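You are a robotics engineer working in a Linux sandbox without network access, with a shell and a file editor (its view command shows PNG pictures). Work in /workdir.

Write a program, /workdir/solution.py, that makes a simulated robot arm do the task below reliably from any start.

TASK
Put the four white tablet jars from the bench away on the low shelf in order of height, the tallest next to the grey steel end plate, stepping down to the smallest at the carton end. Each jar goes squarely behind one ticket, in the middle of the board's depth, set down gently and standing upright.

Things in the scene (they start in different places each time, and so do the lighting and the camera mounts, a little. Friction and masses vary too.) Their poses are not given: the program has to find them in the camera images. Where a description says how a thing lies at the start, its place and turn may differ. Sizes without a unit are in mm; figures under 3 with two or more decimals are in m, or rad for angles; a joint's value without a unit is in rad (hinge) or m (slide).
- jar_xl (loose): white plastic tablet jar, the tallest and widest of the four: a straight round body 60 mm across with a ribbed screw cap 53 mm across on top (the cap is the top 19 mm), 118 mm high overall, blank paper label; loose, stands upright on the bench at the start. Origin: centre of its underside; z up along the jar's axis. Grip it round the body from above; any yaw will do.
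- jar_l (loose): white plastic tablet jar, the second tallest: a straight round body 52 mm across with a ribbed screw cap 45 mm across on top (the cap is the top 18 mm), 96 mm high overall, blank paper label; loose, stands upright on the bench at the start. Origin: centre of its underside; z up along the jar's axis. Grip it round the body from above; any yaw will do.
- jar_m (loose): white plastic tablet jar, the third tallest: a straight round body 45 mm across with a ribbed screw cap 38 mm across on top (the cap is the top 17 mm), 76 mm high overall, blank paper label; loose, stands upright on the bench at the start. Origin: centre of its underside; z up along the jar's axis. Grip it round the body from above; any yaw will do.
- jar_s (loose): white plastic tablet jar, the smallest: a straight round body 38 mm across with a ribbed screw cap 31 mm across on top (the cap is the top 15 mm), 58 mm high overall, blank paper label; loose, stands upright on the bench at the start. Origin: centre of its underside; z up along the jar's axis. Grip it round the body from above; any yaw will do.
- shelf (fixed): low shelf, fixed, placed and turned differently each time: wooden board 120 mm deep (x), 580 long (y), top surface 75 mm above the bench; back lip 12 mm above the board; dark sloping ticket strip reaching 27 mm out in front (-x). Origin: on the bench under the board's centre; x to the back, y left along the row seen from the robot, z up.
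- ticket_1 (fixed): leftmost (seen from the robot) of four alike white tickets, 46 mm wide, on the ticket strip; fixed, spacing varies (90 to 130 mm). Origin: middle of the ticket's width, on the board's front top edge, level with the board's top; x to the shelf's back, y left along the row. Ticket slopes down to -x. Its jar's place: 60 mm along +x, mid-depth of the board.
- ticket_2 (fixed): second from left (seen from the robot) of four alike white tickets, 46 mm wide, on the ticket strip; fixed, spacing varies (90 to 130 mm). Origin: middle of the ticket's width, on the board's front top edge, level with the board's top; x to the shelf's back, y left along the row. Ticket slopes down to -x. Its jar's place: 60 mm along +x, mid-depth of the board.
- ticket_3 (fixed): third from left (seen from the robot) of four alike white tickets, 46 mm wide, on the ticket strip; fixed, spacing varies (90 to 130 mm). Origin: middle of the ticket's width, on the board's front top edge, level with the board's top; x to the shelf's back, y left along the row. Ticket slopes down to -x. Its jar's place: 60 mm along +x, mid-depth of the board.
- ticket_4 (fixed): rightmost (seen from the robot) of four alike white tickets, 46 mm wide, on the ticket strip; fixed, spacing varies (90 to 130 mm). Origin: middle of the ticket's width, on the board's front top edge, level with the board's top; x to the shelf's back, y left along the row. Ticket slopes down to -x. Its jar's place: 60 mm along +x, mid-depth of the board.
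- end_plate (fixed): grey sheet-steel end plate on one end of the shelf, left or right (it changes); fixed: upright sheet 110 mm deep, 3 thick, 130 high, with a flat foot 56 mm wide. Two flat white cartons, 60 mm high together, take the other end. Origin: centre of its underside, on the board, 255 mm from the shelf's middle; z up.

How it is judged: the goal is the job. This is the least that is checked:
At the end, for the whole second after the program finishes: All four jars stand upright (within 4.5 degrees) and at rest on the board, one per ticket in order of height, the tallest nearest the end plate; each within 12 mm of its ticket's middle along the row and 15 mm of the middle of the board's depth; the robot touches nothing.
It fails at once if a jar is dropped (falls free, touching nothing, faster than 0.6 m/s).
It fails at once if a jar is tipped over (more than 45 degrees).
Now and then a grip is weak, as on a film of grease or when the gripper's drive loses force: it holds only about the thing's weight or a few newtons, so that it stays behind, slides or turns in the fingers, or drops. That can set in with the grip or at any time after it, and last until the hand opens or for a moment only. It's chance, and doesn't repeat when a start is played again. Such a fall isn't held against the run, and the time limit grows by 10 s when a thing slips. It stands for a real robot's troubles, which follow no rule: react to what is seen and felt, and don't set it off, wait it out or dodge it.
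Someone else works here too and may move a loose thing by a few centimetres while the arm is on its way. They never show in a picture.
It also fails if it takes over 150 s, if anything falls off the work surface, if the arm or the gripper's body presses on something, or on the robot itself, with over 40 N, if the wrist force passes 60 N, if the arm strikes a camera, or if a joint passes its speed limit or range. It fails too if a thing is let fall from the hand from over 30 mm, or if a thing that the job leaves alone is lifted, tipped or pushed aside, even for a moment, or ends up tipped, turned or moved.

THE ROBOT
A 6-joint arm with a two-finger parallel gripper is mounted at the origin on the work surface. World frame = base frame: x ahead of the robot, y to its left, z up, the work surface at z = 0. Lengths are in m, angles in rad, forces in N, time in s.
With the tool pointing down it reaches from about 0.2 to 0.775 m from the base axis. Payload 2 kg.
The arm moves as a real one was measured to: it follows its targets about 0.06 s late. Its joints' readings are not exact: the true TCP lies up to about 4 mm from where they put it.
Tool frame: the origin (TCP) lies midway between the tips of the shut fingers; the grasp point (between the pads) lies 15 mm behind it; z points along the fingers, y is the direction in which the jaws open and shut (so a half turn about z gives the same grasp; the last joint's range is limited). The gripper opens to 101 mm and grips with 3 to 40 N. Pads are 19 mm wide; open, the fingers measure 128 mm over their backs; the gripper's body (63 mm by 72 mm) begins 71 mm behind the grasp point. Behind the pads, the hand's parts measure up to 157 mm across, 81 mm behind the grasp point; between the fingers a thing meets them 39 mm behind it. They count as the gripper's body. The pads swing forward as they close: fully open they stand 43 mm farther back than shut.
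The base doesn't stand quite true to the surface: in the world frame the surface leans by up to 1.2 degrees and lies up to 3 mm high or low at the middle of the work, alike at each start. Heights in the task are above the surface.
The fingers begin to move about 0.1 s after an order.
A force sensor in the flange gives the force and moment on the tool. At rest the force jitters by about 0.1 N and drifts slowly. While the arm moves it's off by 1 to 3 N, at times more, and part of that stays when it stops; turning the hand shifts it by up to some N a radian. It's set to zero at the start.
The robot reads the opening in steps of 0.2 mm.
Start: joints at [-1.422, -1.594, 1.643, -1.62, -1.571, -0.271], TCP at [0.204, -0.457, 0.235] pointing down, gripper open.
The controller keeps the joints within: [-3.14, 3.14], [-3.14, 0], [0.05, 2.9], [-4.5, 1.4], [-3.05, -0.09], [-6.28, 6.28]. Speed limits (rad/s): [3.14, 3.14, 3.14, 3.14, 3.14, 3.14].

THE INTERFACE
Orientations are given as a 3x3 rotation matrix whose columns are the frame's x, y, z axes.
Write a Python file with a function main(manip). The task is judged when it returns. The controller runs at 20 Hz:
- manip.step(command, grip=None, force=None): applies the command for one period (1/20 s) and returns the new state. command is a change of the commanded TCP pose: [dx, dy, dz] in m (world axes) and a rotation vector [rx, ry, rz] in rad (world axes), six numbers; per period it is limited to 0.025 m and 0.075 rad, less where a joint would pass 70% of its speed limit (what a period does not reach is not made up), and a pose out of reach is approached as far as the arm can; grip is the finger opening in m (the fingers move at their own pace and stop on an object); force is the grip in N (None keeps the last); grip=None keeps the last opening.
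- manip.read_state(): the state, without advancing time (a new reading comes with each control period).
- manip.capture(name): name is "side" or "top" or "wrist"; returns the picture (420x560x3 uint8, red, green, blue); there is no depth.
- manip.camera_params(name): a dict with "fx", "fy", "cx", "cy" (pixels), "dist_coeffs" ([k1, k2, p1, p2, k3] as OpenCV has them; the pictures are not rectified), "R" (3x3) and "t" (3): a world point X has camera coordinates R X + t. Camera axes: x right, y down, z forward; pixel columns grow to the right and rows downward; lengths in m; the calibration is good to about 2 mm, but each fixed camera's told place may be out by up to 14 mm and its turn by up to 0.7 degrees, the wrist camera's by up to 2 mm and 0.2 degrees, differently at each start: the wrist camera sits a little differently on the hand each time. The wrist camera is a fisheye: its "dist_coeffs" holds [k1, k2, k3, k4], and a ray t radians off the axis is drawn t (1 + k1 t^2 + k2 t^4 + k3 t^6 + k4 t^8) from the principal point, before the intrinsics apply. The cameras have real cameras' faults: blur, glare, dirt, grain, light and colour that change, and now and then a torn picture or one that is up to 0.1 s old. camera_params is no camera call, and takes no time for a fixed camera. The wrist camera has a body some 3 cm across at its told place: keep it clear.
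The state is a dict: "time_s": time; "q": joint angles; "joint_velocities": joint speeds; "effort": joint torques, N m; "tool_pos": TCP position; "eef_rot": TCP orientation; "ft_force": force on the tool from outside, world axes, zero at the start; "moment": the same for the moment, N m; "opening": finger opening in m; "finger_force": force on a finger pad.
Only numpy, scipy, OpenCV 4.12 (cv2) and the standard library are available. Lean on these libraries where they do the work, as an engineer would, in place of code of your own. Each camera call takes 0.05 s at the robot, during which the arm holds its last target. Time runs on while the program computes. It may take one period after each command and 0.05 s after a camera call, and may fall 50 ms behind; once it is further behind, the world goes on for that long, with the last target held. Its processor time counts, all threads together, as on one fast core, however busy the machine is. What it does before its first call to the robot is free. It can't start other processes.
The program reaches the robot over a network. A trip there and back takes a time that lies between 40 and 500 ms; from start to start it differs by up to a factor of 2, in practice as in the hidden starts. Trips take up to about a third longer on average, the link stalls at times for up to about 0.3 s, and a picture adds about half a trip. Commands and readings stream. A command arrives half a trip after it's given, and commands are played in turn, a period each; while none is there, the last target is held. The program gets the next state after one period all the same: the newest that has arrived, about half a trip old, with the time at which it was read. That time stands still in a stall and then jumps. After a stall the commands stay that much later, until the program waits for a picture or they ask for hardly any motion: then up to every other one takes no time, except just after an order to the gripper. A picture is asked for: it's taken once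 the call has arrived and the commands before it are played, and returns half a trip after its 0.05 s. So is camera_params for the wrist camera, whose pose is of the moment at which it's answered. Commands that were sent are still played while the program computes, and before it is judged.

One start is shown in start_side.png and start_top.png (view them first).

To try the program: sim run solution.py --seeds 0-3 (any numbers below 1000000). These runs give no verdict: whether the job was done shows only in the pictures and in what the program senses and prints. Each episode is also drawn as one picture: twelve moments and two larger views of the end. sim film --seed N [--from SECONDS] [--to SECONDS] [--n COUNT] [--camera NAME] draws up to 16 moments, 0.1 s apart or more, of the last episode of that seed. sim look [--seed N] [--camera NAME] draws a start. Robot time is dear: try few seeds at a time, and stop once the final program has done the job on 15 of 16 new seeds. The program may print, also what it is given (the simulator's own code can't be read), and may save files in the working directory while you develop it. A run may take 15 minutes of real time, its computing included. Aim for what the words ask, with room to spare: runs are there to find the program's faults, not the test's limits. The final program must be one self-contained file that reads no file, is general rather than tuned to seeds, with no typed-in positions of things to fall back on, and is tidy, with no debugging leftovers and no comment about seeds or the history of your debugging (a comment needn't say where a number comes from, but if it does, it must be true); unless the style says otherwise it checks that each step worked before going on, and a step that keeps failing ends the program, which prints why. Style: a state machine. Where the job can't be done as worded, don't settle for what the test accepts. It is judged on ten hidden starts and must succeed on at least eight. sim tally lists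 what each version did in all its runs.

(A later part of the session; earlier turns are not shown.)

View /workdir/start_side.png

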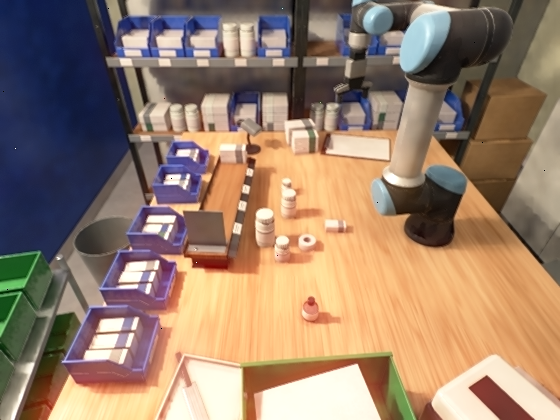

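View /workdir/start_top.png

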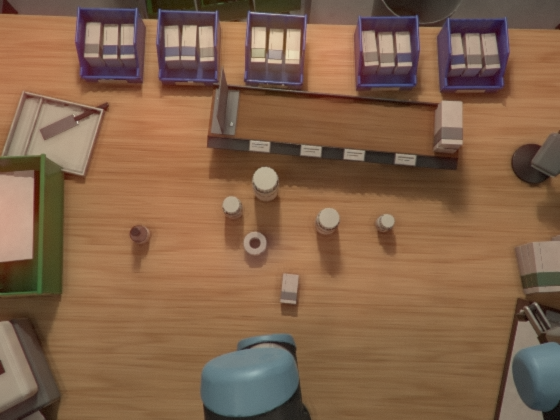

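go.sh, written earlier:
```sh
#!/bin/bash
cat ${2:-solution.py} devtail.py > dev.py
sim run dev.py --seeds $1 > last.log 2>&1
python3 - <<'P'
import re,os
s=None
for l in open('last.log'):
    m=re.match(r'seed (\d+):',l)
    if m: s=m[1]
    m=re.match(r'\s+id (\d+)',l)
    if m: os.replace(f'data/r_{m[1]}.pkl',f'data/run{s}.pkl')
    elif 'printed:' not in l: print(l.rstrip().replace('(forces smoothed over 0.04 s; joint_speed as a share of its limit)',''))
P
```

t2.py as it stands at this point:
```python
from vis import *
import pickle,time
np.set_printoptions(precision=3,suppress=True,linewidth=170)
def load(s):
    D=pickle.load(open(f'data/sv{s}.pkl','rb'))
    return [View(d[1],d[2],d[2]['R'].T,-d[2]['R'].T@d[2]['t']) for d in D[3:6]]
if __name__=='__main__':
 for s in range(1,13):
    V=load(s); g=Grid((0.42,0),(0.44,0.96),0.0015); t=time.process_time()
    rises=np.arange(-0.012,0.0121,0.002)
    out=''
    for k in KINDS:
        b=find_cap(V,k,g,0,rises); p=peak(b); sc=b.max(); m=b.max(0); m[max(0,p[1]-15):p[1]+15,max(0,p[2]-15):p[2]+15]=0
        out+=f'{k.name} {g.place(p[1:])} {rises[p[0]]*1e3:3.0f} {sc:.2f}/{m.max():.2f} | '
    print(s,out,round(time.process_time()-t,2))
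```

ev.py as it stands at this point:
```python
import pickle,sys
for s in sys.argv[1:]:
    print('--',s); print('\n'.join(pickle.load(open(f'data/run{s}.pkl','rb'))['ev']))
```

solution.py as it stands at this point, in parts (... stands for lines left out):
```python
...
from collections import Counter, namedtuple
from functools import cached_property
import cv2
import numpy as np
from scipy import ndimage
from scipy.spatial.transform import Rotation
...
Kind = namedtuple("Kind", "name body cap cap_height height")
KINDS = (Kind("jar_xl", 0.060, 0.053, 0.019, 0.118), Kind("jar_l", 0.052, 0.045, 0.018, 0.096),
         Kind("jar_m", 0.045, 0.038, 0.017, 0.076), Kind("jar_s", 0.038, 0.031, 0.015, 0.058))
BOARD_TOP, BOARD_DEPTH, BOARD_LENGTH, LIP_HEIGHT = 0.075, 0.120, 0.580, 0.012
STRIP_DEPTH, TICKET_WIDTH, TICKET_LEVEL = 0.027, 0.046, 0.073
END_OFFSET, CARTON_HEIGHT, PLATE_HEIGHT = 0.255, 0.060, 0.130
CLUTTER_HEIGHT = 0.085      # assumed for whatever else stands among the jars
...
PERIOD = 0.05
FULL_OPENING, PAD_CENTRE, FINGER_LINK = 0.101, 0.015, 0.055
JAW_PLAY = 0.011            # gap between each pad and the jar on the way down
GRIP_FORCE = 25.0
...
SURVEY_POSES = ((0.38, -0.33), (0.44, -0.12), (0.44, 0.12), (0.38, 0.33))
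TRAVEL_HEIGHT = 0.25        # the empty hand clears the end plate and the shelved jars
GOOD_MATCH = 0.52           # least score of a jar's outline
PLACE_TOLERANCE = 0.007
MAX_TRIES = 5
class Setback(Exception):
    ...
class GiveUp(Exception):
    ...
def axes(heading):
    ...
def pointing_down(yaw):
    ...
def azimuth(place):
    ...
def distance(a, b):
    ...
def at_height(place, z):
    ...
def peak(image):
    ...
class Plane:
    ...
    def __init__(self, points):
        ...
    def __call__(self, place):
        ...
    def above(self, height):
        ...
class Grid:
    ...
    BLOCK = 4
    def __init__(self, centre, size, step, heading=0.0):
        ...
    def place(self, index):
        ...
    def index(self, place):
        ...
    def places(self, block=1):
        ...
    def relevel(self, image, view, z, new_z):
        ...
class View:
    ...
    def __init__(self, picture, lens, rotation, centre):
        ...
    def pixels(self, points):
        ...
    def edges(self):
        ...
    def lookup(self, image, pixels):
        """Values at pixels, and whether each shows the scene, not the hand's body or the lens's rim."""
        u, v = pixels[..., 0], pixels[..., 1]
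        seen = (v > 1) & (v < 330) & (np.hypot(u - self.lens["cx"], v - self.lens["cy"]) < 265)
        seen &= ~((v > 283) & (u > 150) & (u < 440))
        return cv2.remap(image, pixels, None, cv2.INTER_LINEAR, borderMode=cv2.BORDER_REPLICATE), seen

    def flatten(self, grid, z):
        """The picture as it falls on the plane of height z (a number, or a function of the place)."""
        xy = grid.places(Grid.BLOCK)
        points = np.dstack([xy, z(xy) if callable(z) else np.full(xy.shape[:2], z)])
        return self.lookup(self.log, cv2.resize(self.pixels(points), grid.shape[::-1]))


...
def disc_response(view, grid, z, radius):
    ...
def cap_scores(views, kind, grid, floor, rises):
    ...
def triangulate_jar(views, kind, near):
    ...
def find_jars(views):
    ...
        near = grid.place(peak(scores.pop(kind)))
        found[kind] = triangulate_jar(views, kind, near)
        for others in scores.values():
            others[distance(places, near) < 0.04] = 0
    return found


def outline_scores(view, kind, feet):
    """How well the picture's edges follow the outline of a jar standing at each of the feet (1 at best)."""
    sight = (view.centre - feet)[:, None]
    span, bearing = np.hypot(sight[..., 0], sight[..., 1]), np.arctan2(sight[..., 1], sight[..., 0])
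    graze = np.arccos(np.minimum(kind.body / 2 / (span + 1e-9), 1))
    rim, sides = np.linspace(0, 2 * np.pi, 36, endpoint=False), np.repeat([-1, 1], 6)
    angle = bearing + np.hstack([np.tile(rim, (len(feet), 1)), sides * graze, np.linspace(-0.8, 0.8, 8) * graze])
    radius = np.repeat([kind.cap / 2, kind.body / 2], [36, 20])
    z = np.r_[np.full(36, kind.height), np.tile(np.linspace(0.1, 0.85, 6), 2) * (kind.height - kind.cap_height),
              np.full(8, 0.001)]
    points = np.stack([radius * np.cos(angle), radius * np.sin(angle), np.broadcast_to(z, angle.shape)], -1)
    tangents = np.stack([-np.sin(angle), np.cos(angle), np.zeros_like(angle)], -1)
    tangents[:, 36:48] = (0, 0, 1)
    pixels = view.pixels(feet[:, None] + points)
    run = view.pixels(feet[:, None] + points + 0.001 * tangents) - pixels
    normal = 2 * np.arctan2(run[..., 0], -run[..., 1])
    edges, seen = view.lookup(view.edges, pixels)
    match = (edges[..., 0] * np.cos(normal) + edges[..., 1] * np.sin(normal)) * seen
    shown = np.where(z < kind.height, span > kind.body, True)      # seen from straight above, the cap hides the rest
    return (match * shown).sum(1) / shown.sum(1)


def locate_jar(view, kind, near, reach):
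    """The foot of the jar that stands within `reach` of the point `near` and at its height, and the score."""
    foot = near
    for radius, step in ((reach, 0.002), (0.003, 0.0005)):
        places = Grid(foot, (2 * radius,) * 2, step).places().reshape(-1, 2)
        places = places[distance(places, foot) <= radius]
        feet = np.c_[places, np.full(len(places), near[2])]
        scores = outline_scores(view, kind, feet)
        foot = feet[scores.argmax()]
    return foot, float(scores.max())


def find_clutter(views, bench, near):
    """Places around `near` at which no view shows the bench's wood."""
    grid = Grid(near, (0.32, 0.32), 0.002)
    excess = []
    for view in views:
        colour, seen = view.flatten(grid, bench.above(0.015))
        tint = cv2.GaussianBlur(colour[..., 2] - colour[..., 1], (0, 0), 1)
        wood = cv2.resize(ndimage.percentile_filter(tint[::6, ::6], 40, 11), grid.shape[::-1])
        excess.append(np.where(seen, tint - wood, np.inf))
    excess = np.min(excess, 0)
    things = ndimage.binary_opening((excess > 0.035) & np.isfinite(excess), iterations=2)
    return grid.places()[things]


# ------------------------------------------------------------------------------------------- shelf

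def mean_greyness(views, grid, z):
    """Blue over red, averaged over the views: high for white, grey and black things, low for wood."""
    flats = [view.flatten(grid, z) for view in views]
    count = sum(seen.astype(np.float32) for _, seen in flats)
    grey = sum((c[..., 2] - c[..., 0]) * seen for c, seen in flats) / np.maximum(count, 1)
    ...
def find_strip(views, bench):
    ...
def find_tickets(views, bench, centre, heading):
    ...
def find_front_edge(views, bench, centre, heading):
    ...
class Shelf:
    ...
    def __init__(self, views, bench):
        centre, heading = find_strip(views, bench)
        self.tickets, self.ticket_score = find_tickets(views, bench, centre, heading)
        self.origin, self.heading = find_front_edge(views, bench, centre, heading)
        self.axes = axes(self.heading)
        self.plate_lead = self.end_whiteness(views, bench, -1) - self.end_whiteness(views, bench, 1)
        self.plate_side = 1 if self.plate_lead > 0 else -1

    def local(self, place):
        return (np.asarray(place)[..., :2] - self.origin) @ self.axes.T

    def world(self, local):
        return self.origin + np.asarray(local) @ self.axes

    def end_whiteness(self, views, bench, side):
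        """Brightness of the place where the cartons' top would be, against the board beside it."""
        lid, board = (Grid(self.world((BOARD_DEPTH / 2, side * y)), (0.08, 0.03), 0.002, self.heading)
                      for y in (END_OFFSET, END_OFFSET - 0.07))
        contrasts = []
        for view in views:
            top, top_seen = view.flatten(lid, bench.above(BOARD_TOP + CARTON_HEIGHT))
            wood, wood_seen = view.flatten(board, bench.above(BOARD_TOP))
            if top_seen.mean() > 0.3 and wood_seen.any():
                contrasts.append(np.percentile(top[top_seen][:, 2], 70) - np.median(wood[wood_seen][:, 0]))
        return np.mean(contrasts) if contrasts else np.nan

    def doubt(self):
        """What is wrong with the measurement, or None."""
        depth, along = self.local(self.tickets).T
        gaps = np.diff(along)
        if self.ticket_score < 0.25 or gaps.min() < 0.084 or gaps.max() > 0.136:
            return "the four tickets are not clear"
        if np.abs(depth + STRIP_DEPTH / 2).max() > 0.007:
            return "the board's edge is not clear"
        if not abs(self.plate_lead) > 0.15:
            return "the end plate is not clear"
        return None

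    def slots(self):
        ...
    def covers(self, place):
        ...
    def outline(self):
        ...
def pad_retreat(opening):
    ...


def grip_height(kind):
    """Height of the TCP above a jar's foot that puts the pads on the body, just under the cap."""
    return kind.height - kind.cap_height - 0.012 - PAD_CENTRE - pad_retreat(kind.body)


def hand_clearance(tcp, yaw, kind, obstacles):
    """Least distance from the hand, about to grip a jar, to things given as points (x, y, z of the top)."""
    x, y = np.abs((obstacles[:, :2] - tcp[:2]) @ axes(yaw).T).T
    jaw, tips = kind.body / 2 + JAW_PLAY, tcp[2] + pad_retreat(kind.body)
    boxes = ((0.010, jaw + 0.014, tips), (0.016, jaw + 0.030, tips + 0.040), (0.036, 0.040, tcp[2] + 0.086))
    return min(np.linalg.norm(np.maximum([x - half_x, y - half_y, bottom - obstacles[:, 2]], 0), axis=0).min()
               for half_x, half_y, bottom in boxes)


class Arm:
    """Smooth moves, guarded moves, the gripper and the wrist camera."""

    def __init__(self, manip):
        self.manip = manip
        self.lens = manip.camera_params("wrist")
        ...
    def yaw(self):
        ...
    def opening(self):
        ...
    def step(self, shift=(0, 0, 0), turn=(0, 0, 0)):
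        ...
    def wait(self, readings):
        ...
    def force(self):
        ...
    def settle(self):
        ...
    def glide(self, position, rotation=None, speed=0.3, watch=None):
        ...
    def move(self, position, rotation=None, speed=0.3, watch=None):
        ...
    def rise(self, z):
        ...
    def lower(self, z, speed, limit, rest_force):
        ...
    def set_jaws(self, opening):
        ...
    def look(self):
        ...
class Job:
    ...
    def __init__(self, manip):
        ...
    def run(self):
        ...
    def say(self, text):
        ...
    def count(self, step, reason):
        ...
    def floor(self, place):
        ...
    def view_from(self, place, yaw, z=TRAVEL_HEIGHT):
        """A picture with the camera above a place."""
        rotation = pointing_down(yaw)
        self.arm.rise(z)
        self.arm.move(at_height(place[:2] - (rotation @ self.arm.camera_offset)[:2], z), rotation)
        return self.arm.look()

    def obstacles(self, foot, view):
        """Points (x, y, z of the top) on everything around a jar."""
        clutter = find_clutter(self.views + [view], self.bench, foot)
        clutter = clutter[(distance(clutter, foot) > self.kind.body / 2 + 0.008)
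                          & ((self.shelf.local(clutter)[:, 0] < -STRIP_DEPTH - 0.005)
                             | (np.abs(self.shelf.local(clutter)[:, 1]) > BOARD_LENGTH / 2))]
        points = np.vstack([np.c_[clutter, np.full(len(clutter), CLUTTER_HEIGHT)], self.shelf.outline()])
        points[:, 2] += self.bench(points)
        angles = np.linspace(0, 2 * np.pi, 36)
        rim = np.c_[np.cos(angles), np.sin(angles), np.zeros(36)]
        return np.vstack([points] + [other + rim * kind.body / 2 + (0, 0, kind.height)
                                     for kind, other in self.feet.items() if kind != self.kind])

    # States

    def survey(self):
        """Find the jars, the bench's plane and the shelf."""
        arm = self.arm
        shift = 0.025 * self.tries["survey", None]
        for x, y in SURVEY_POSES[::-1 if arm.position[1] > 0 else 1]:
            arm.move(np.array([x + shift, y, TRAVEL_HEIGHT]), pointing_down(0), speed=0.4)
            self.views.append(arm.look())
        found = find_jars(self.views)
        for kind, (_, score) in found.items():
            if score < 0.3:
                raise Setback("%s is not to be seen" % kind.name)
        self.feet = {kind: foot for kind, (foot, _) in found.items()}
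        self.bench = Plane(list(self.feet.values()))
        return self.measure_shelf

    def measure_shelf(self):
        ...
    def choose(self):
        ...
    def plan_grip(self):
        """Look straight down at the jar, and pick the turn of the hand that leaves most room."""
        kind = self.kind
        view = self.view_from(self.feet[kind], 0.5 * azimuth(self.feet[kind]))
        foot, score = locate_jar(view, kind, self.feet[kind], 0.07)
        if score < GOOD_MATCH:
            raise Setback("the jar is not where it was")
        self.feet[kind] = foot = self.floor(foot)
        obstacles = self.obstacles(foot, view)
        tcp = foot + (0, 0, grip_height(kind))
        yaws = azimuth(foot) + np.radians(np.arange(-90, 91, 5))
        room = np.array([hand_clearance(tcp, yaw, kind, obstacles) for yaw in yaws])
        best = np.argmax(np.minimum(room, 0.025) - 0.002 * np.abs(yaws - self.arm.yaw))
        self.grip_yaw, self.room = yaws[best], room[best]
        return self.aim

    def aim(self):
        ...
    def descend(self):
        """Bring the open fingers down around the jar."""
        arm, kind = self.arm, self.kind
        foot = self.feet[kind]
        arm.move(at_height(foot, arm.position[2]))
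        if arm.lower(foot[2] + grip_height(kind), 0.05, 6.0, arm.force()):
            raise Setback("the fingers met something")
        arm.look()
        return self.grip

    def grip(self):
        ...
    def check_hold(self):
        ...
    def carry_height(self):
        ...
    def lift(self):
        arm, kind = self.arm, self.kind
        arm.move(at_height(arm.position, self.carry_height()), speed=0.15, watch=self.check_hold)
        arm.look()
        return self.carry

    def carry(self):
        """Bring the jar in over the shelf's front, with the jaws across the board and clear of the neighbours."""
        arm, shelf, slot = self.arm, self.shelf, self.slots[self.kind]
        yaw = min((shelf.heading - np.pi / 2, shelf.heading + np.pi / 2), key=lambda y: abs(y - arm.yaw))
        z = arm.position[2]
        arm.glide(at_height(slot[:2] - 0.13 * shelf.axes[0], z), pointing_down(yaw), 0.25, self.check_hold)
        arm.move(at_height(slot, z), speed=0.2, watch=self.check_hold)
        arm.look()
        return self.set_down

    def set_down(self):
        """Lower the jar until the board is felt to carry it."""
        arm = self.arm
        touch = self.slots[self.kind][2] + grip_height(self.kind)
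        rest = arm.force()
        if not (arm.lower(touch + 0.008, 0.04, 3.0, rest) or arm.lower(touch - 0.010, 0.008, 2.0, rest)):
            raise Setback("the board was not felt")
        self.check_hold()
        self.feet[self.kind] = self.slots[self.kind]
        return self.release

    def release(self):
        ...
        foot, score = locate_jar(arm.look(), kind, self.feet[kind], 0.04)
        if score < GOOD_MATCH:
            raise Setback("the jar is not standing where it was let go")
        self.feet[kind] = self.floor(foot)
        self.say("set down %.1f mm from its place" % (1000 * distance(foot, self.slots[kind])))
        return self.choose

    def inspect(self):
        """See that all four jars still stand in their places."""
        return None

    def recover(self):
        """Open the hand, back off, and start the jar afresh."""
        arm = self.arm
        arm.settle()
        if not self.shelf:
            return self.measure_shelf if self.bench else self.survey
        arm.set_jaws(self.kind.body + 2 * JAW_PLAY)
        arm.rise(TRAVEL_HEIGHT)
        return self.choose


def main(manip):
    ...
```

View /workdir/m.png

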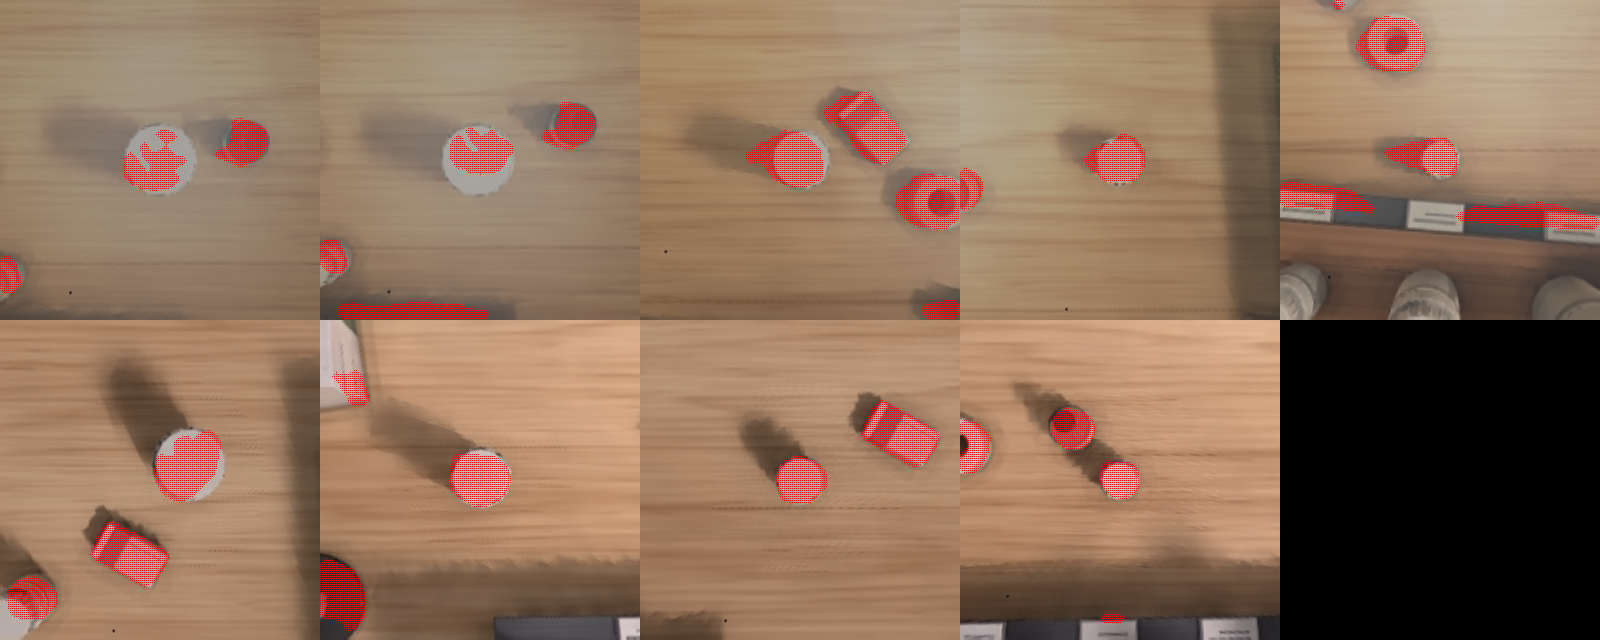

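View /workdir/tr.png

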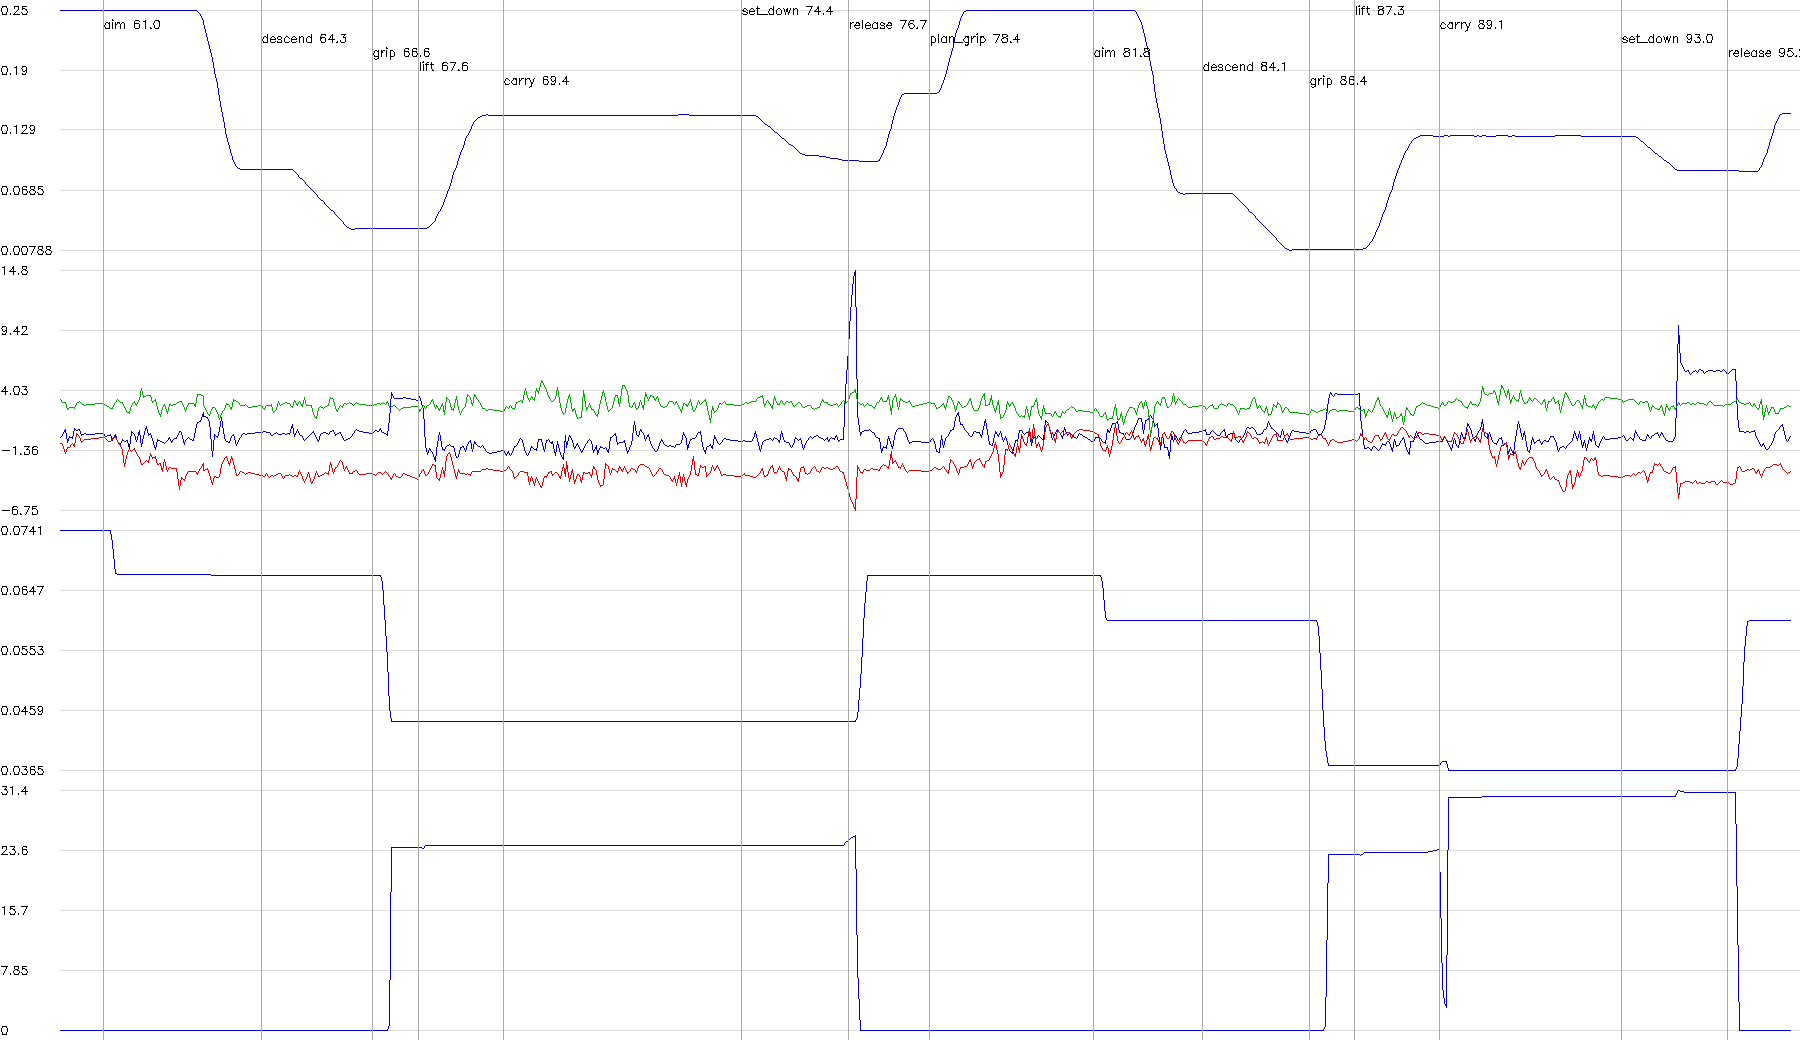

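```bash
cd /workdir; python3 - <<'E'
s=open('solution.py').read()
def cut(s,a,b,new):
    i=s.index(a); j=s.index(b,i); return s[:i]+new+s[j:]
s=s.replace('''    def flatten(self, grid, z):''','''    def edge_match(self, points, tangents):
        """How well the picture's edges run along the tangents at the points (1 at best), and which are seen."""
        pixels = self.pixels(points)
        run = self.pixels(points + 0.001 * tangents) - pixels
        normal = 2 * np.arctan2(run[..., 0], -run[..., 1])
        edges, seen = self.lookup(self.edges, pixels)
        return (edges[..., 0] * np.cos(normal) + edges[..., 1] * np.sin(normal)) * seen, seen

    def flatten(self, grid, z):''')
s=cut(s,'def outline_scores','def locate_jar','''def outline_scores(view, kind, feet, frames=np.eye(3)):
    """How well the picture's edges follow a jar's outline (1 at best), for each of many poses.

    A pose is the jar's foot and a rotation whose last column is the jar's axis.
    """
    sight = (view.centre - feet)[:, None] @ frames
    span, bearing = np.hypot(sight[..., 0], sight[..., 1]), np.arctan2(sight[..., 1], sight[..., 0])
    graze = np.arccos(np.minimum(kind.body / 2 / (span + 1e-9), 1))
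    # 36 points on the cap's rim, 12 on the body's two sides, 8 on the foot's rim
    rim, sides = np.linspace(0, 2 * np.pi, 36, endpoint=False), np.repeat([-1, 1], 6)
    angle = bearing + np.hstack([np.tile(rim, (len(feet), 1)), sides * graze, np.linspace(-0.8, 0.8, 8) * graze])
    radius = np.repeat([kind.cap / 2, kind.body / 2], [36, 20])
    z = np.r_[np.full(36, kind.height), np.tile(np.linspace(0.1, 0.85, 6), 2) * (kind.height - kind.cap_height),
              np.full(8, 0.001)]
    points = np.stack([radius * np.cos(angle), radius * np.sin(angle), np.broadcast_to(z, angle.shape)], -1)
    tangents = np.stack([-np.sin(angle), np.cos(angle), np.zeros_like(angle)], -1)
    tangents[:, 36:48] = (0, 0, 1)
    to_world = np.swapaxes(frames, -1, -2)
    match, _ = view.edge_match(feet[:, None] + points @ to_world, tangents @ to_world)
    shown = np.where(z < kind.height, span > kind.body, True)      # seen from straight above, the cap hides the rest
    return (match * shown).sum(1) / shown.sum(1)


''')
s=cut(s,'def find_clutter','# ------------------------------------------------------------------------------------------- shelf','''def pose_in_hand(view, kind, tcp, rotation):
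    """How far the held jar has slid down, its lean about the jaws' axis, its foot, and the match's score."""
    slide, lean, ahead = (a.ravel() for a in np.meshgrid(
        np.arange(-0.006, 0.046, 0.002), np.radians(np.arange(-30, 31, 2.5)), np.arange(-0.006, 0.0061, 0.002)))
    pad = PAD_CENTRE + pad_retreat(kind.body)
    frames = Rotation.from_rotvec(lean[:, None] * rotation[:, 1]).as_matrix()
    pivots = tcp - pad * rotation[:, 2] + ahead[:, None] * rotation[:, 0]
    feet = pivots - (grip_height(kind) + pad + slide)[:, None] * frames[..., 2]
    scores = outline_scores(view, kind, feet, frames)
    best = np.argmax(scores - 0.3 * np.abs(lean) - 2 * np.abs(slide))
    return slide[best], lean[best], feet[best], scores[best]


def find_clutter(views, bench, near):
    """Places around `near` at which no view shows the bench's wood, and how sure each is (0 to 1)."""
    grid = Grid(near, (0.32, 0.32), 0.002)
    excess = []
    for view in views:
        colour, seen = view.flatten(grid, bench.above(0.015))
        tint = cv2.GaussianBlur(colour[..., 2] - colour[..., 1], (0, 0), 1)
        wood = cv2.resize(ndimage.percentile_filter(tint[::6, ::6], 40, 11), grid.shape[::-1])
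        excess.append(np.where(seen, tint - wood, np.inf))
    excess = np.min(excess, 0)
    things = ndimage.binary_opening((excess > 0.03) & np.isfinite(excess), iterations=2)
    return grid.places()[things], np.minimum(excess[things] / 0.1, 1) ** 3


''')
s=s.replace("self.plate_lead = self.end_whiteness(views, bench, -1) - self.end_whiteness(views, bench, 1)","self.plate_lead = self.plate_score(views, bench, 1) - self.plate_score(views, bench, -1)")
s=cut(s,'    def end_whiteness','    def doubt','''    def plate_score(self, views, bench, side):
        """How well the views show the outline of the plate's upper half at one end of the board."""
        top = BOARD_TOP + PLATE_HEIGHT
        depth = BOARD_DEPTH / 2 + 0.055 * np.r_[np.linspace(-0.9, 0.9, 16), np.repeat([-1, 1], 6)]
        height = np.r_[np.full(16, top), np.tile(np.linspace(top - 0.05, top - 0.005, 6), 2)]
        tangents = np.repeat([at_height(self.axes[0], 0), (0, 0, 1)], [16, 12], 0)
        shifts = np.stack(np.meshgrid(np.arange(-0.003, 0.0031, 0.0015), np.arange(-0.012, 0.0121, 0.001),
                                      np.arange(-0.004, 0.0041, 0.002)), -1).reshape(-1, 1, 3)
        places = self.world(np.c_[depth, np.full(len(depth), side * END_OFFSET)] + shifts[..., :2])
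        points = np.dstack([places, bench(places) + height + shifts[..., 2]])
        match, seen = np.sum([view.edge_match(points, tangents) for view in views], (0, 3))
        return np.max(match / np.maximum(seen, len(depth)))

''')
s=cut(s,'def hand_clearance','class Arm','''def hand_clearance(tcp, yaw, kind, obstacles):
    """Distance from the hand, about to grip a jar, to each obstacle, given as a point (x, y, z of its top)."""
    x, y = np.abs((obstacles[:, :2] - tcp[:2]) @ axes(yaw).T).T
    jaw, tips = kind.body / 2 + JAW_PLAY, tcp[2] + pad_retreat(kind.body)
    boxes = ((0.010, jaw + 0.014, tips), (0.016, jaw + 0.030, tips + 0.040), (0.036, 0.040, tcp[2] + 0.086))
    return np.min([np.linalg.norm(np.maximum([x - half_x, y - half_y, bottom - obstacles[:, 2]], 0), axis=0)
                   for half_x, half_y, bottom in boxes], 0)


''')
s=cut(s,'    def obstacles','    # States','''    def obstacles(self, foot, view):
        """Points (x, y, z of the top) on everything around the jar in work, and the weight of each."""
        clutter, sureness = find_clutter(self.views + [view], self.bench, foot)
        depth, along = self.shelf.local(clutter).T
        loose = ((distance(clutter, foot) > self.kind.body / 2 + 0.008)
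                 & ((depth < -STRIP_DEPTH - 0.005) | (np.abs(along) > BOARD_LENGTH / 2)))
        points = np.vstack([np.c_[clutter[loose], np.full(loose.sum(), CLUTTER_HEIGHT)], self.shelf.outline()])
        points[:, 2] += self.bench(points)
        angles = np.linspace(0, 2 * np.pi, 36)
        rim = np.c_[np.cos(angles), np.sin(angles), np.zeros(36)]
        points = np.vstack([points] + [other + rim * kind.body / 2 + (0, 0, kind.height)
                                       for kind, other in self.feet.items() if kind != self.kind])
        return points, np.r_[sureness[loose], np.full(len(points) - loose.sum(), 30)]

''')
s=cut(s,'        obstacles = self.obstacles','        return self.aim','''        obstacles, weights = self.obstacles(foot, view)
        tcp = foot + (0, 0, grip_height(kind))
        self.grip_yaw = min(azimuth(foot) + np.radians(np.arange(-90, 91, 5)), key=lambda yaw: (
            weights @ np.exp(-hand_clearance(tcp, yaw, kind, obstacles) / 0.004) + 0.05 * abs(yaw - self.arm.yaw)))
        self.room = hand_clearance(tcp, self.grip_yaw, kind, obstacles)[weights > 0.3].min()
''')
open('solution.py','w').write(s)
E
cat > t9.py <<'E'
from solution import *
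import pickle,sys,time
for s in range(1,13):
    D=pickle.load(open(f'data/sv{s}.pkl','rb'))
    V=[View(d[1],d[2],d[2]['R'].T,-d[2]['R'].T@d[2]['t']) for d in D[3:6]]
    J=find_jars(V); b=Plane([j[0] for j in J.values()]); S=Shelf(V,b); print(s,round(S.plate_score(V,b,1),2),round(S.plate_score(V,b,-1),2))
K={k.name:k for k in KINDS}
for s in (2,3):
    L=pickle.load(open(f'data/run{s}.pkl','rb'))['views']; V=[View(*v[:4]) for v in L]
    J=find_jars(V[:4]); b=Plane([j[0] for j in J.values()]);S=Shelf(V[:6],b); print(s,round(S.plate_score(V[:6],b,1),2),round(S.plate_score(V[:6],b,-1),2))
    for v,l in zip(V,L):
        if l[4] in('descend','grip','lift','carry'):
            t=time.process_time(); r=pose_in_hand(v,K[l[6]],l[5]['tool_pos'],l[5]['eef_rot']); print(l[6],l[4],round(r[0]*1e3),round(np.degrees(r[1])),((r[2]-l[5]['tool_pos'])@l[5]['eef_rot']*1e3).round(1),round(r[3],2),round(time.process_time()-t,2))
E
python3 t9.py
```

```text
1 0.17 0.92
2 0.89 0.23
3 0.95 0.35
4 0.08 0.76
5 0.86 0.25
6 0.85 0.31
7 0.86 0.32
8 0.15 0.91
9 0.19 0.84
10 0.1 0.87
11 0.21 0.85
12 0.83 0.32
2 0.89 0.11
jar_xl descend 0 0 [ 0.  -0.  60.9] 0.55 0.11
jar_xl grip 16 -5 [-3.1  0.  76.5] 0.48 0.08
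jar_xl lift 8 -5 [-2.2 -0.  68.6] 0.53 0.08
jar_xl carry 4 -5 [-1.9 -0.1 64.6] 0.45 0.07
jar_l descend 2 0 [-2.  -0.  44.7] 0.56 0.08
jar_l grip -4 -18 [-20.7   0.   35.8] 0.56 0.07
jar_l lift 0 0 [ 0.  -0.  42.7] 0.44 0.05
jar_l carry 0 0 [ 0.  -0.  42.7] 0.54 0.06
jar_m descend 0 0 [ 0.   0.  25.7] 0.73 0.06
jar_m grip -2 -20 [-19.4  -0.   21. ] 0.71 0.06
jar_m lift 2 0 [ 0.   0.  27.7] 0.52 0.06
jar_m carry 2 0 [-0.   0.  27.7] 0.7 0.06
jar_s descend 2 0 [-0.   0.  13.4] 0.71 0.06
jar_s grip -2 2 [ 5.2 -0.   9.4] 0.61 0.06
jar_s lift 2 0 [ 0.   0.  13.4] 0.66 0.05
jar_s carry 6 0 [ 2.   0.  17.4] 0.7 0.06
3 0.84 0.2
jar_xl descend 6 0 [-2.   0.  66.9] 0.68 0.05
jar_xl grip 6 0 [-2.   0.1 66.9] 0.6 0.05
jar_xl lift 6 0 [-2.  -0.  66.9] 0.62 0.05
jar_xl carry 2 -5 [-3.7 -0.  62.6] 0.64 0.05
jar_l descend 0 0 [-0.   0.  42.7] 0.66 0.05
jar_l grip -4 -5 [ 0.6 -0.  38.5] 0.68 0.05
jar_l lift -4 -5 [ 0.6  0.  38.5] 0.67 0.06
jar_l carry 2 -2 [ 1.   0.  44.6] 0.61 0.05
jar_m descend 2 0 [ 0.  -0.  27.7] 0.85 0.05
jar_m grip 2 0 [-0.   0.  27.7] 0.82 0.05
jar_m lift 2 0 [ 0.  -0.  27.7] 0.78 0.05
jar_m carry 2 0 [ 0.  -0.  27.7] 0.78 0.05
jar_s descend 0 0 [ 0.  -0.  11.4] 0.76 0.05
jar_s grip 0 0 [-0.  -0.  11.4] 0.74 0.05
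jar_s lift 0 0 [ 0.   0.  11.4] 0.74 0.05
jar_s carry 2 0 [-0.   0.  13.4] 0.6 0.05
```

```bash
cd /workdir; cat > t10.py <<'E'
from solution import *
import pickle,sys,time
K={k.name:k for k in KINDS}
L=pickle.load(open(f'data/run3.pkl','rb'))['views']; T=[]
for l in L:
    if l[4] in('carry','release'):
        v=View(*l[:4]); k=K[l[6]]
        foot=l[5]['tool_pos']-[0,0,grip_height(k)+0.002] if l[4]=='carry' else l[5]['tool_pos']-[0,0,k.height+0.02]
        foot,sc=locate_jar(v,k,foot,0.005)
        im=cv2.resize(l[0][140:300,235:345,::-1],None,fx=4,fy=4,interpolation=cv2.INTER_CUBIC)
        a=np.linspace(0,6.28,40)
        for r,z,c in((k.cap/2,k.height,(0,0,255)),(k.body/2,0,(0,255,0)),(k.body/2,k.height-k.cap_height,(255,0,0))):
            for p in v.pixels(foot+np.c_[r*np.cos(a),r*np.sin(a),a*0+z]): cv2.circle(im,(int((p[0]-235+.5)*4),int((p[1]-140+.5)*4)),1,c,-1)
        T.append(im)
cv2.imwrite('m.png',np.vstack([np.hstack(T[0::2]),np.hstack(T[1::2])]))
E
python3 t10.py
```

View /workdir/m.png

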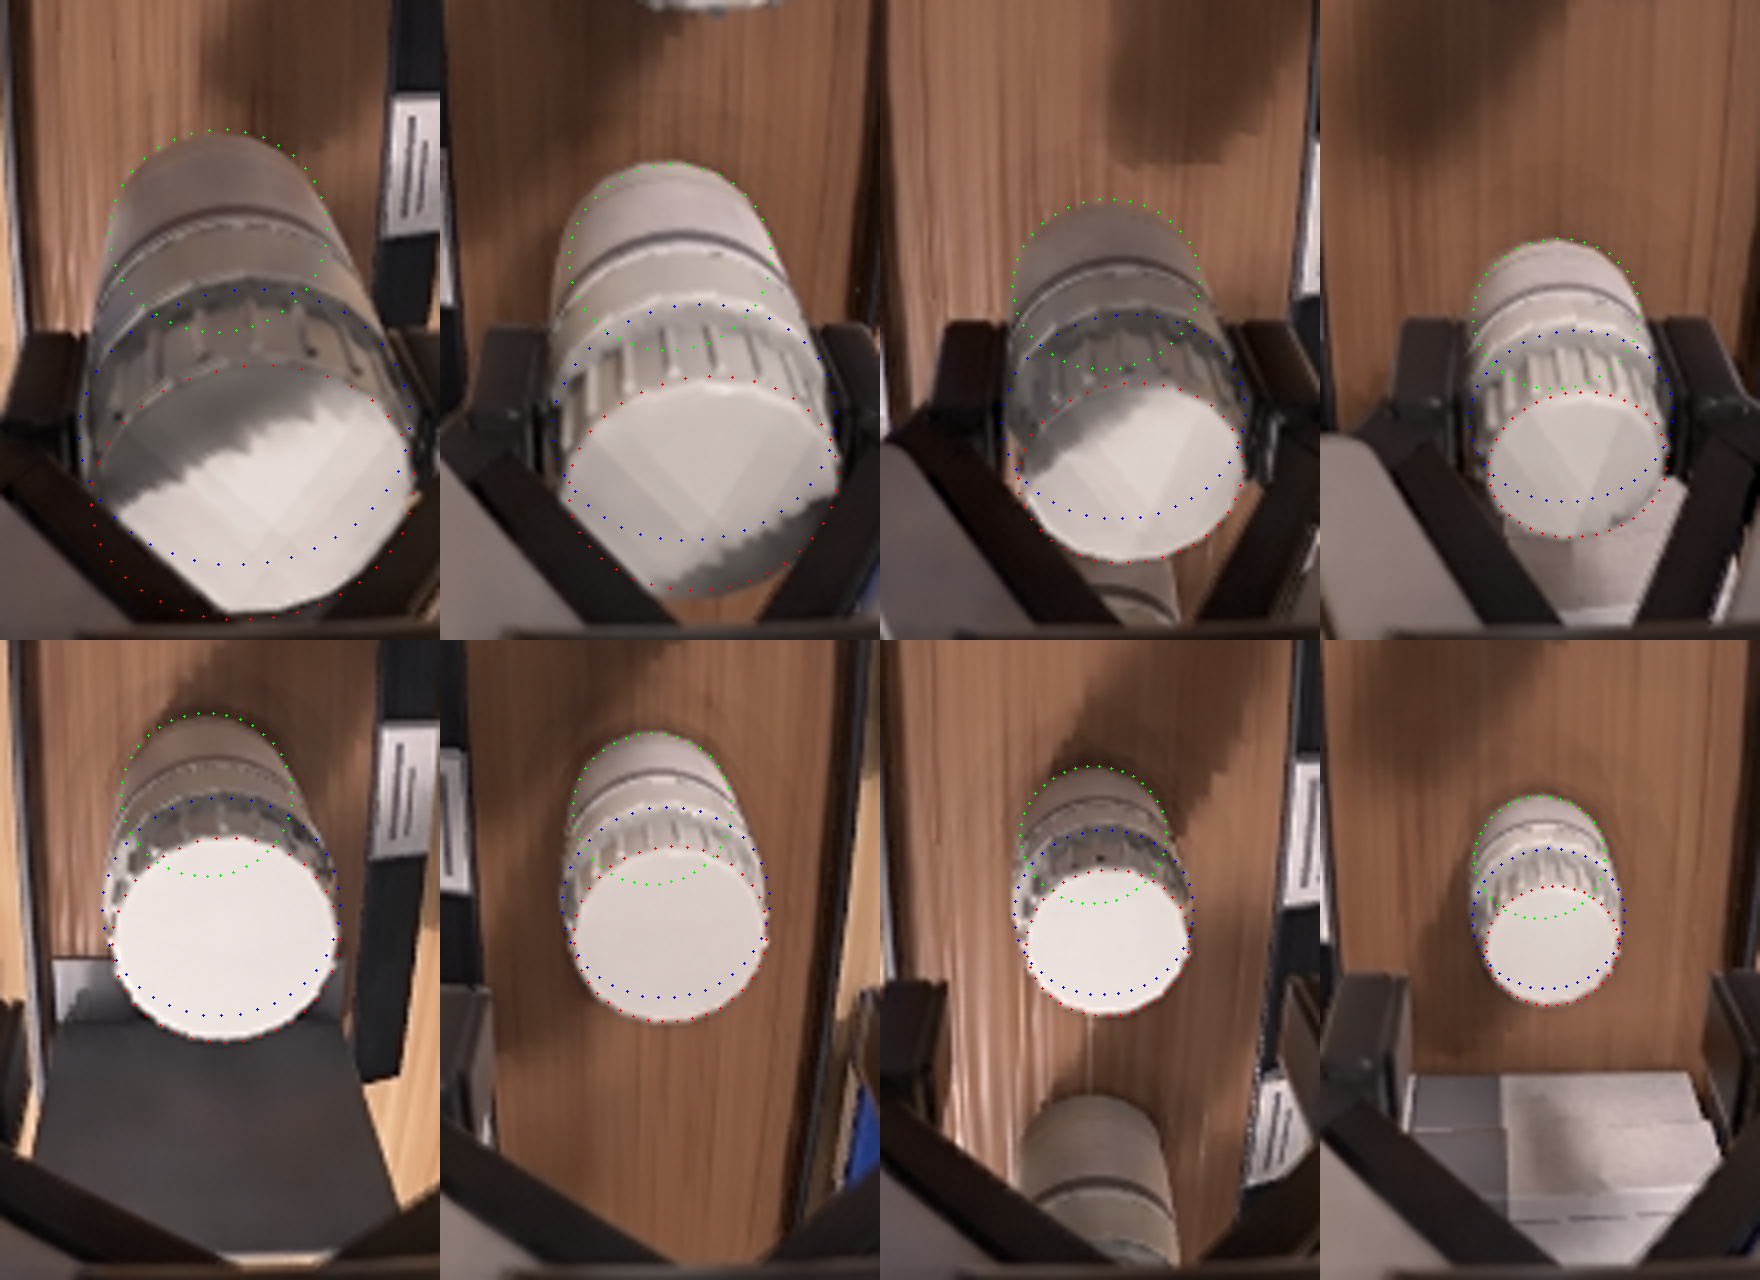

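```bash
cd /workdir; python3 - <<'E'
s=open('solution.py').read()
def cut(s,a,b,new):
    i=s.index(a); j=s.index(b,i); return s[:i]+new+s[j:]
s=s.replace("abs(self.plate_lead) > 0.15","abs(self.plate_lead) > 0.25")
s=s.replace('''        arm.look()
        return self.lift''','''        arm.look()
        return self.lift''')
s=s.replace('''            raise Setback("the fingers met something")
        arm.look()
''','''            raise Setback("the fingers met something")
''')
s=s.replace('''speed=0.15, watch=self.check_hold)
        arm.look()
''','''speed=0.2, watch=self.check_hold)
''')
s=s.replace('''watch=self.check_hold)
        arm.look()
        return self.set_down''','''watch=self.check_hold)
        return self.set_down''')
s=s.replace('''        touch = self.slots[self.kind][2] + grip_height(self.kind)
''','''        slide, lean, foot, score = pose_in_hand(arm.look(), self.kind, arm.position, arm.rotation)
        touch = self.slots[self.kind][2] + arm.position[2] - foot[2]
''')
s=s.replace("arm.lower(touch - 0.010, 0.008, 2.0, rest)","arm.lower(self.slots[self.kind][2] + grip_height(self.kind) - 0.010, 0.008, 2.0, rest)")
s=cut(s,'    def inspect','    def recover','''    def inspect(self):
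        """See that all four jars still stand in their places."""
        for pair in (KINDS[2:], KINDS[:2]):
            middle = np.mean([self.slots[kind] for kind in pair], 0)
            view = self.view_from(middle[:2] - 0.06 * self.shelf.axes[0], self.shelf.heading)
            for kind in pair:
                foot, score = locate_jar(view, kind, self.slots[kind], 0.045)
                self.say("%s %s %.2f" % (kind.name, np.round(1000 * (foot - self.slots[kind])[:2] @ self.shelf.axes.T, 1), score))
        return None

''')
open('solution.py','w').write(s)
d=open('devtail.py').read()
d=d.replace("_J=[None]","""_ph=pose_in_hand
def pose_in_hand(*a,**k):
    r=_ph(*a,**k); _LOG['ev'].append(f"inhand {r[0]*1e3:.0f} {np.degrees(r[1]):.0f} sc {r[-1]:.2f}"); return r
_J=[None]""")
open('devtail.py','w').write(d)
E
cat > weak.py <<'E'
import pickle,sys,numpy as np
for s in sys.argv[1:]:
    T=pickle.load(open(f'data/run{s}.pkl','rb'))['trace']; last=None
    for a,b in zip(T,T[1:]):
        if b[0] in('lift','carry','set_down') and (abs(a[11]-b[11])>0.0003 or abs(a[12]-b[12])>3):
            print(s,b[0],f't={b[1]:.2f} z={b[4]:.3f} open={b[11]*1e3:.1f} ff={b[12]:.1f}')
E
time ./go.sh 4-11; python3 weak.py 4 5 6 7 8 9 10 11; python3 ev.py 4 5 6 7 8 9 10 11 | grep -E '^--|inhand|touch|room|sc=0.[0-5]' | tr '\n' '|' | sed 's/--/\n--/g'
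```

```text
seed 4: ran (88.37 s, 1.18 s of it while the program computed)
  peaks : {'wrist_N': 13.46, 'joint_speed': 0.47}
      11.4 s  the end plate is on the right
      27.3 s  jar_xl: set down 1.1 mm from its place
      45.1 s  jar_l: set down 2.8 mm from its place
      64.1 s  jar_m: set down 2.3 mm from its place
      81.8 s  jar_s: set down 0.4 mm from its place
      85.3 s  jar_m [ 0.  -3.3] 0.91
      85.3 s  jar_s [-3.  3.] 0.89
      87.0 s  jar_xl [-0.9  1.7] 0.85
      87.0 s  jar_l [-2.4  1.6] 0.87
    All four jars stand in their places.
seed 5: ran (87.9 s, 1.2 s of it while the program computed)
  peaks : {'wrist_N': 16.98, 'joint_speed': 0.45}
      10.9 s  the end plate is on the left
      29.2 s  jar_xl: set down 0.4 mm from its place
      46.1 s  jar_l: set down 1.3 mm from its place
      64.3 s  jar_m: set down 1.1 mm from its place
      81.4 s  jar_s: set down 1.1 mm from its place
      84.8 s  jar_m [0.7 0.3] 0.92
      84.8 s  jar_s [0.2 0.3] 0.91
      86.5 s  jar_xl [-0.7 -0.3] 0.88
      86.5 s  jar_l [ 1.3 -0.2] 0.92
    All four jars stand in their places.
seed 6: ran (91.86 s, 1.2 s of it while the program computed)
  peaks : {'wrist_N': 16.57, 'joint_speed': 0.42}
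      12.4 s  the end plate is on the left
      30.0 s  jar_xl: set down 2.4 mm from its place
      48.6 s  jar_l: set down 0.8 mm from its place
      67.9 s  jar_m: set down 1.9 mm from its place
      85.2 s  jar_s: set down 1.3 mm from its place
      88.7 s  jar_m [-1.3  0.7] 0.85
      88.7 s  jar_s [-0.2 -2.8] 0.87
      90.5 s  jar_xl [-0.7 -2.8] 0.83
      90.5 s  jar_l [ 0.3 -2.2] 0.87
    All four jars stand in their places.
seed 7: ran (91.32 s, 1.6 s of it while the program computed)
  peaks : {'wrist_N': 14.37, 'joint_speed': 0.48}
      12.2 s  the end plate is on the left
      31.8 s  jar_xl: set down 0.8 mm from its place
      48.9 s  jar_l: set down 1.3 mm from its place
      65.7 s  jar_m: set down 0.8 mm from its place
      84.6 s  jar_s: set down 0.8 mm from its place
      88.2 s  jar_m [-1.3  0.2] 0.90
      88.2 s  jar_s [-0.2 -0.3] 0.91
      89.9 s  jar_xl [-1.2 -0.8] 0.84
      89.9 s  jar_l [ 0.3 -0.7] 0.91
    All four jars stand in their places.
seed 8: stopped at 78.33 s: the force at the wrist passed 60 N (78.33 s, 1.71 s of it while the program computed)
  peaks : {'wrist_N': 67.59, 'joint_speed': 0.45}; upsets: ['jar_xl was moved 16 mm at 15.8 s']
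      12.0 s  the end plate is on the right
      16.6 s  jar_xl: aim: the jar has been moved
      34.7 s  jar_xl: set down 0.4 mm from its place
      52.4 s  jar_l: set down 1.3 mm from its place
      70.3 s  jar_m: set down 1.3 mm from its place
seed 9: ran (94.69 s, 1.62 s of it while the program computed)
  peaks : {'wrist_N': 11.96, 'joint_speed': 0.48}; upsets: ['jar_xl was moved 22 mm at 15.5 s']
      11.2 s  the end plate is on the right
      16.2 s  jar_xl: aim: the jar has been moved
      33.2 s  jar_xl: set down 1.8 mm from its place
      50.3 s  jar_l: set down 1.5 mm from its place
      69.2 s  jar_m: set down 0.8 mm from its place
      88.3 s  jar_s: set down 1.9 mm from its place
      91.7 s  jar_m [-0.2  0.3] 0.89
      91.7 s  jar_s [-0.8 -1.7] 0.90
      93.3 s  jar_xl [ 0.6 -3.3] 0.88
      93.3 s  jar_l [-0.7  1.3] 0.91
    All four jars stand in their places.
seed 10: ran (89.86 s, 1.34 s of it while the program computed)
  peaks : {'wrist_N': 15.52, 'joint_speed': 0.4}
      12.0 s  the end plate is on the right
      28.6 s  jar_xl: set down 2.2 mm from its place
      47.6 s  jar_l: set down 2.3 mm from its place
      65.0 s  jar_m: set down 2.2 mm from its place
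      83.3 s  jar_s: set down 1.5 mm from its place
      86.8 s  jar_m [-1.6 -1.9] 0.87
      86.8 s  jar_s [-2.7  6.1] 0.90
      88.4 s  jar_xl [-1.6 -2.4] 0.86
      88.4 s  jar_l [-3.1  4.5] 0.90
    All four jars stand in their places.
seed 11: ran (104.42 s, 1.27 s of it while the program computed)
  peaks : {'wrist_N': 12.48, 'joint_speed': 0.47}
      11.4 s  the end plate is on the right
      27.8 s  jar_xl: set down 2.4 mm from its place
      36.9 s  jar_l: lift: the jar has slipped out
      54.2 s  jar_l: set down 1.5 mm from its place
      64.0 s  jar_m: lift: the jar has slipped out
      80.4 s  jar_m: set down 0.8 mm from its place
      97.5 s  jar_s: set down 1.3 mm from its place
     101.2 s  jar_m [-3.   2.5] 0.91
     101.2 s  jar_s [-3.  3.] 0.87
     103.0 s  jar_xl [-1.2 -5.4] 0.88
     103.0 s  jar_l [-3.8 -4.6] 0.84
    All four jars stand in their places.
seed 4 drawn, picture: /workdir/pics/film_27_4.png
seed 5 drawn, picture: /workdir/pics/film_27_5.png
seed 6 drawn, picture: /workdir/pics/film_27_6.png
seed 7 drawn, picture: /workdir/pics/film_27_7.png
seed 8 drawn, picture: /workdir/pics/film_27_8.png
seed 9 drawn, picture: /workdir/pics/film_27_9.png
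seed 10 drawn, picture: /workdir/pics/film_27_10.png
seed 11 drawn, picture: /workdir/pics/film_27_11.png
8 run
5 lift t=18.45 z=0.053 open=59.3 ff=25.1
5 carry t=56.92 z=0.141 open=44.5 ff=12.7
5 carry t=56.98 z=0.141 open=44.7 ff=5.8
5 carry t=57.02 z=0.141 open=43.7 ff=32.5
10 lift t=19.14 z=0.054 open=59.3 ff=25.4
11 lift t=36.29 z=0.039 open=51.5 ff=11.1
11 lift t=36.69 z=0.063 open=50.6 ff=8.3
11 lift t=36.74 z=0.072 open=44.3 ff=11.9
11 lift t=36.78 z=0.079 open=44.3 ff=8.1
11 lift t=36.84 z=0.090 open=41.4 ff=0.0
11 lift t=36.89 z=0.099 open=37.1 ff=0.0
11 lift t=63.78 z=0.071 open=37.6 ff=1.7
11 lift t=63.93 z=0.077 open=35.9 ff=0.0
11 lift t=63.98 z=0.085 open=30.4 ff=0.0

-- 4|yaw -1 room 45|inhand 0 -5 sc 0.63|touch err 0.9 open 59.3|yaw 12 room 34|inhand 8 0 sc 0.69|touch err 4.8 open 51.1|yaw -22 room 68|inhand -4 0 sc 0.70|touch err -4.0 open 44.3|yaw 2 room 23|inhand 2 0 sc 0.67|touch err 0.0 open 37.1|
-- 5|yaw 20 room 19|inhand 8 -5 sc 0.65|touch err -4.4 open 59.3|yaw -24 room 22|inhand 0 0 sc 0.61|touch err -2.4 open 51.3|yaw 49 room 31|inhand 6 0 sc 0.81|touch err 1.6 open 43.7|yaw -3 room 25|inhand 2 0 sc 0.77|touch err -0.4 open 37.1|
-- 6|yaw -65 room 48|inhand 0 -5 sc 0.51|touch err -4.3 open 59.3|yaw -3 room 45|inhand 10 -7 sc 0.58|touch err -1.1 open 51.1|yaw 25 room 69|54.8 aim jar_m [336.  401.5   7.2] d=[3.2 0.8 0. ] sc=0.58|inhand 4 -20 sc 0.72|touch err 3.3 open 43.9|yaw -12 room 74|inhand -6 -5 sc 0.62|touch err -0.9 open 37.1|
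-- 7|yaw -104 room 20|inhand 4 0 sc 0.65|touch err -2.4 open 59.3|yaw -13 room 38|inhand 0 0 sc 0.61|touch err -0.8 open 51.3|yaw -42 room 27|inhand 2 0 sc 0.76|touch err 0.0 open 44.1|yaw -65 room 20|inhand 4 0 sc 0.71|touch err 1.2 open 36.9|
-- 8|yaw 30 room 44|yaw 12 room 41|inhand 6 -2 sc 0.60|touch err -0.1 open 59.1|yaw -13 room 58|inhand 4 0 sc 0.69|touch err -0.4 open 51.1|yaw -25 room 97|inhand 2 0 sc 0.84|touch err -0.8 open 44.1|yaw -79 room 0|
-- 9|yaw -32 room 29|yaw -2 room 41|inhand 2 -2 sc 0.50|touch err 1.5 open 59.1|yaw 41 room 64|inhand 6 -5 sc 0.59|touch err -2.3 open 51.3|yaw 109 room 127|inhand 4 0 sc 0.70|touch err -0.4 open 44.1|yaw -66 room 87|inhand -2 0 sc 0.54|touch err -4.4 open 37.1|
-- 10|yaw -12 room 44|inhand 4 0 sc 0.59|touch err -0.8 open 59.3|yaw 22 room 32|inhand 8 0 sc 0.68|touch err 3.2 open 51.1|yaw -8 room 61|inhand 0 0 sc 0.78|touch err -1.6 open 44.1|yaw -2 room 12|inhand 6 0 sc 0.77|touch err -1.2 open 37.1|
-- 11|yaw -12 room 38|inhand 6 -5 sc 0.58|touch err -0.4 open 59.1|yaw -9 room 47|yaw -9 room 48|inhand -2 -5 sc 0.59|touch err -0.6 open 51.1|yaw 18 room 61|yaw 17 room 62|inhand -2 0 sc 0.71|touch err -1.2 open 44.1|yaw 20 room 119|inhand 2 0 sc 0.62|touch err -1.2 open 37.1|

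real	3m37.921s
user	0m0.055s
sys	0m0.008s
```

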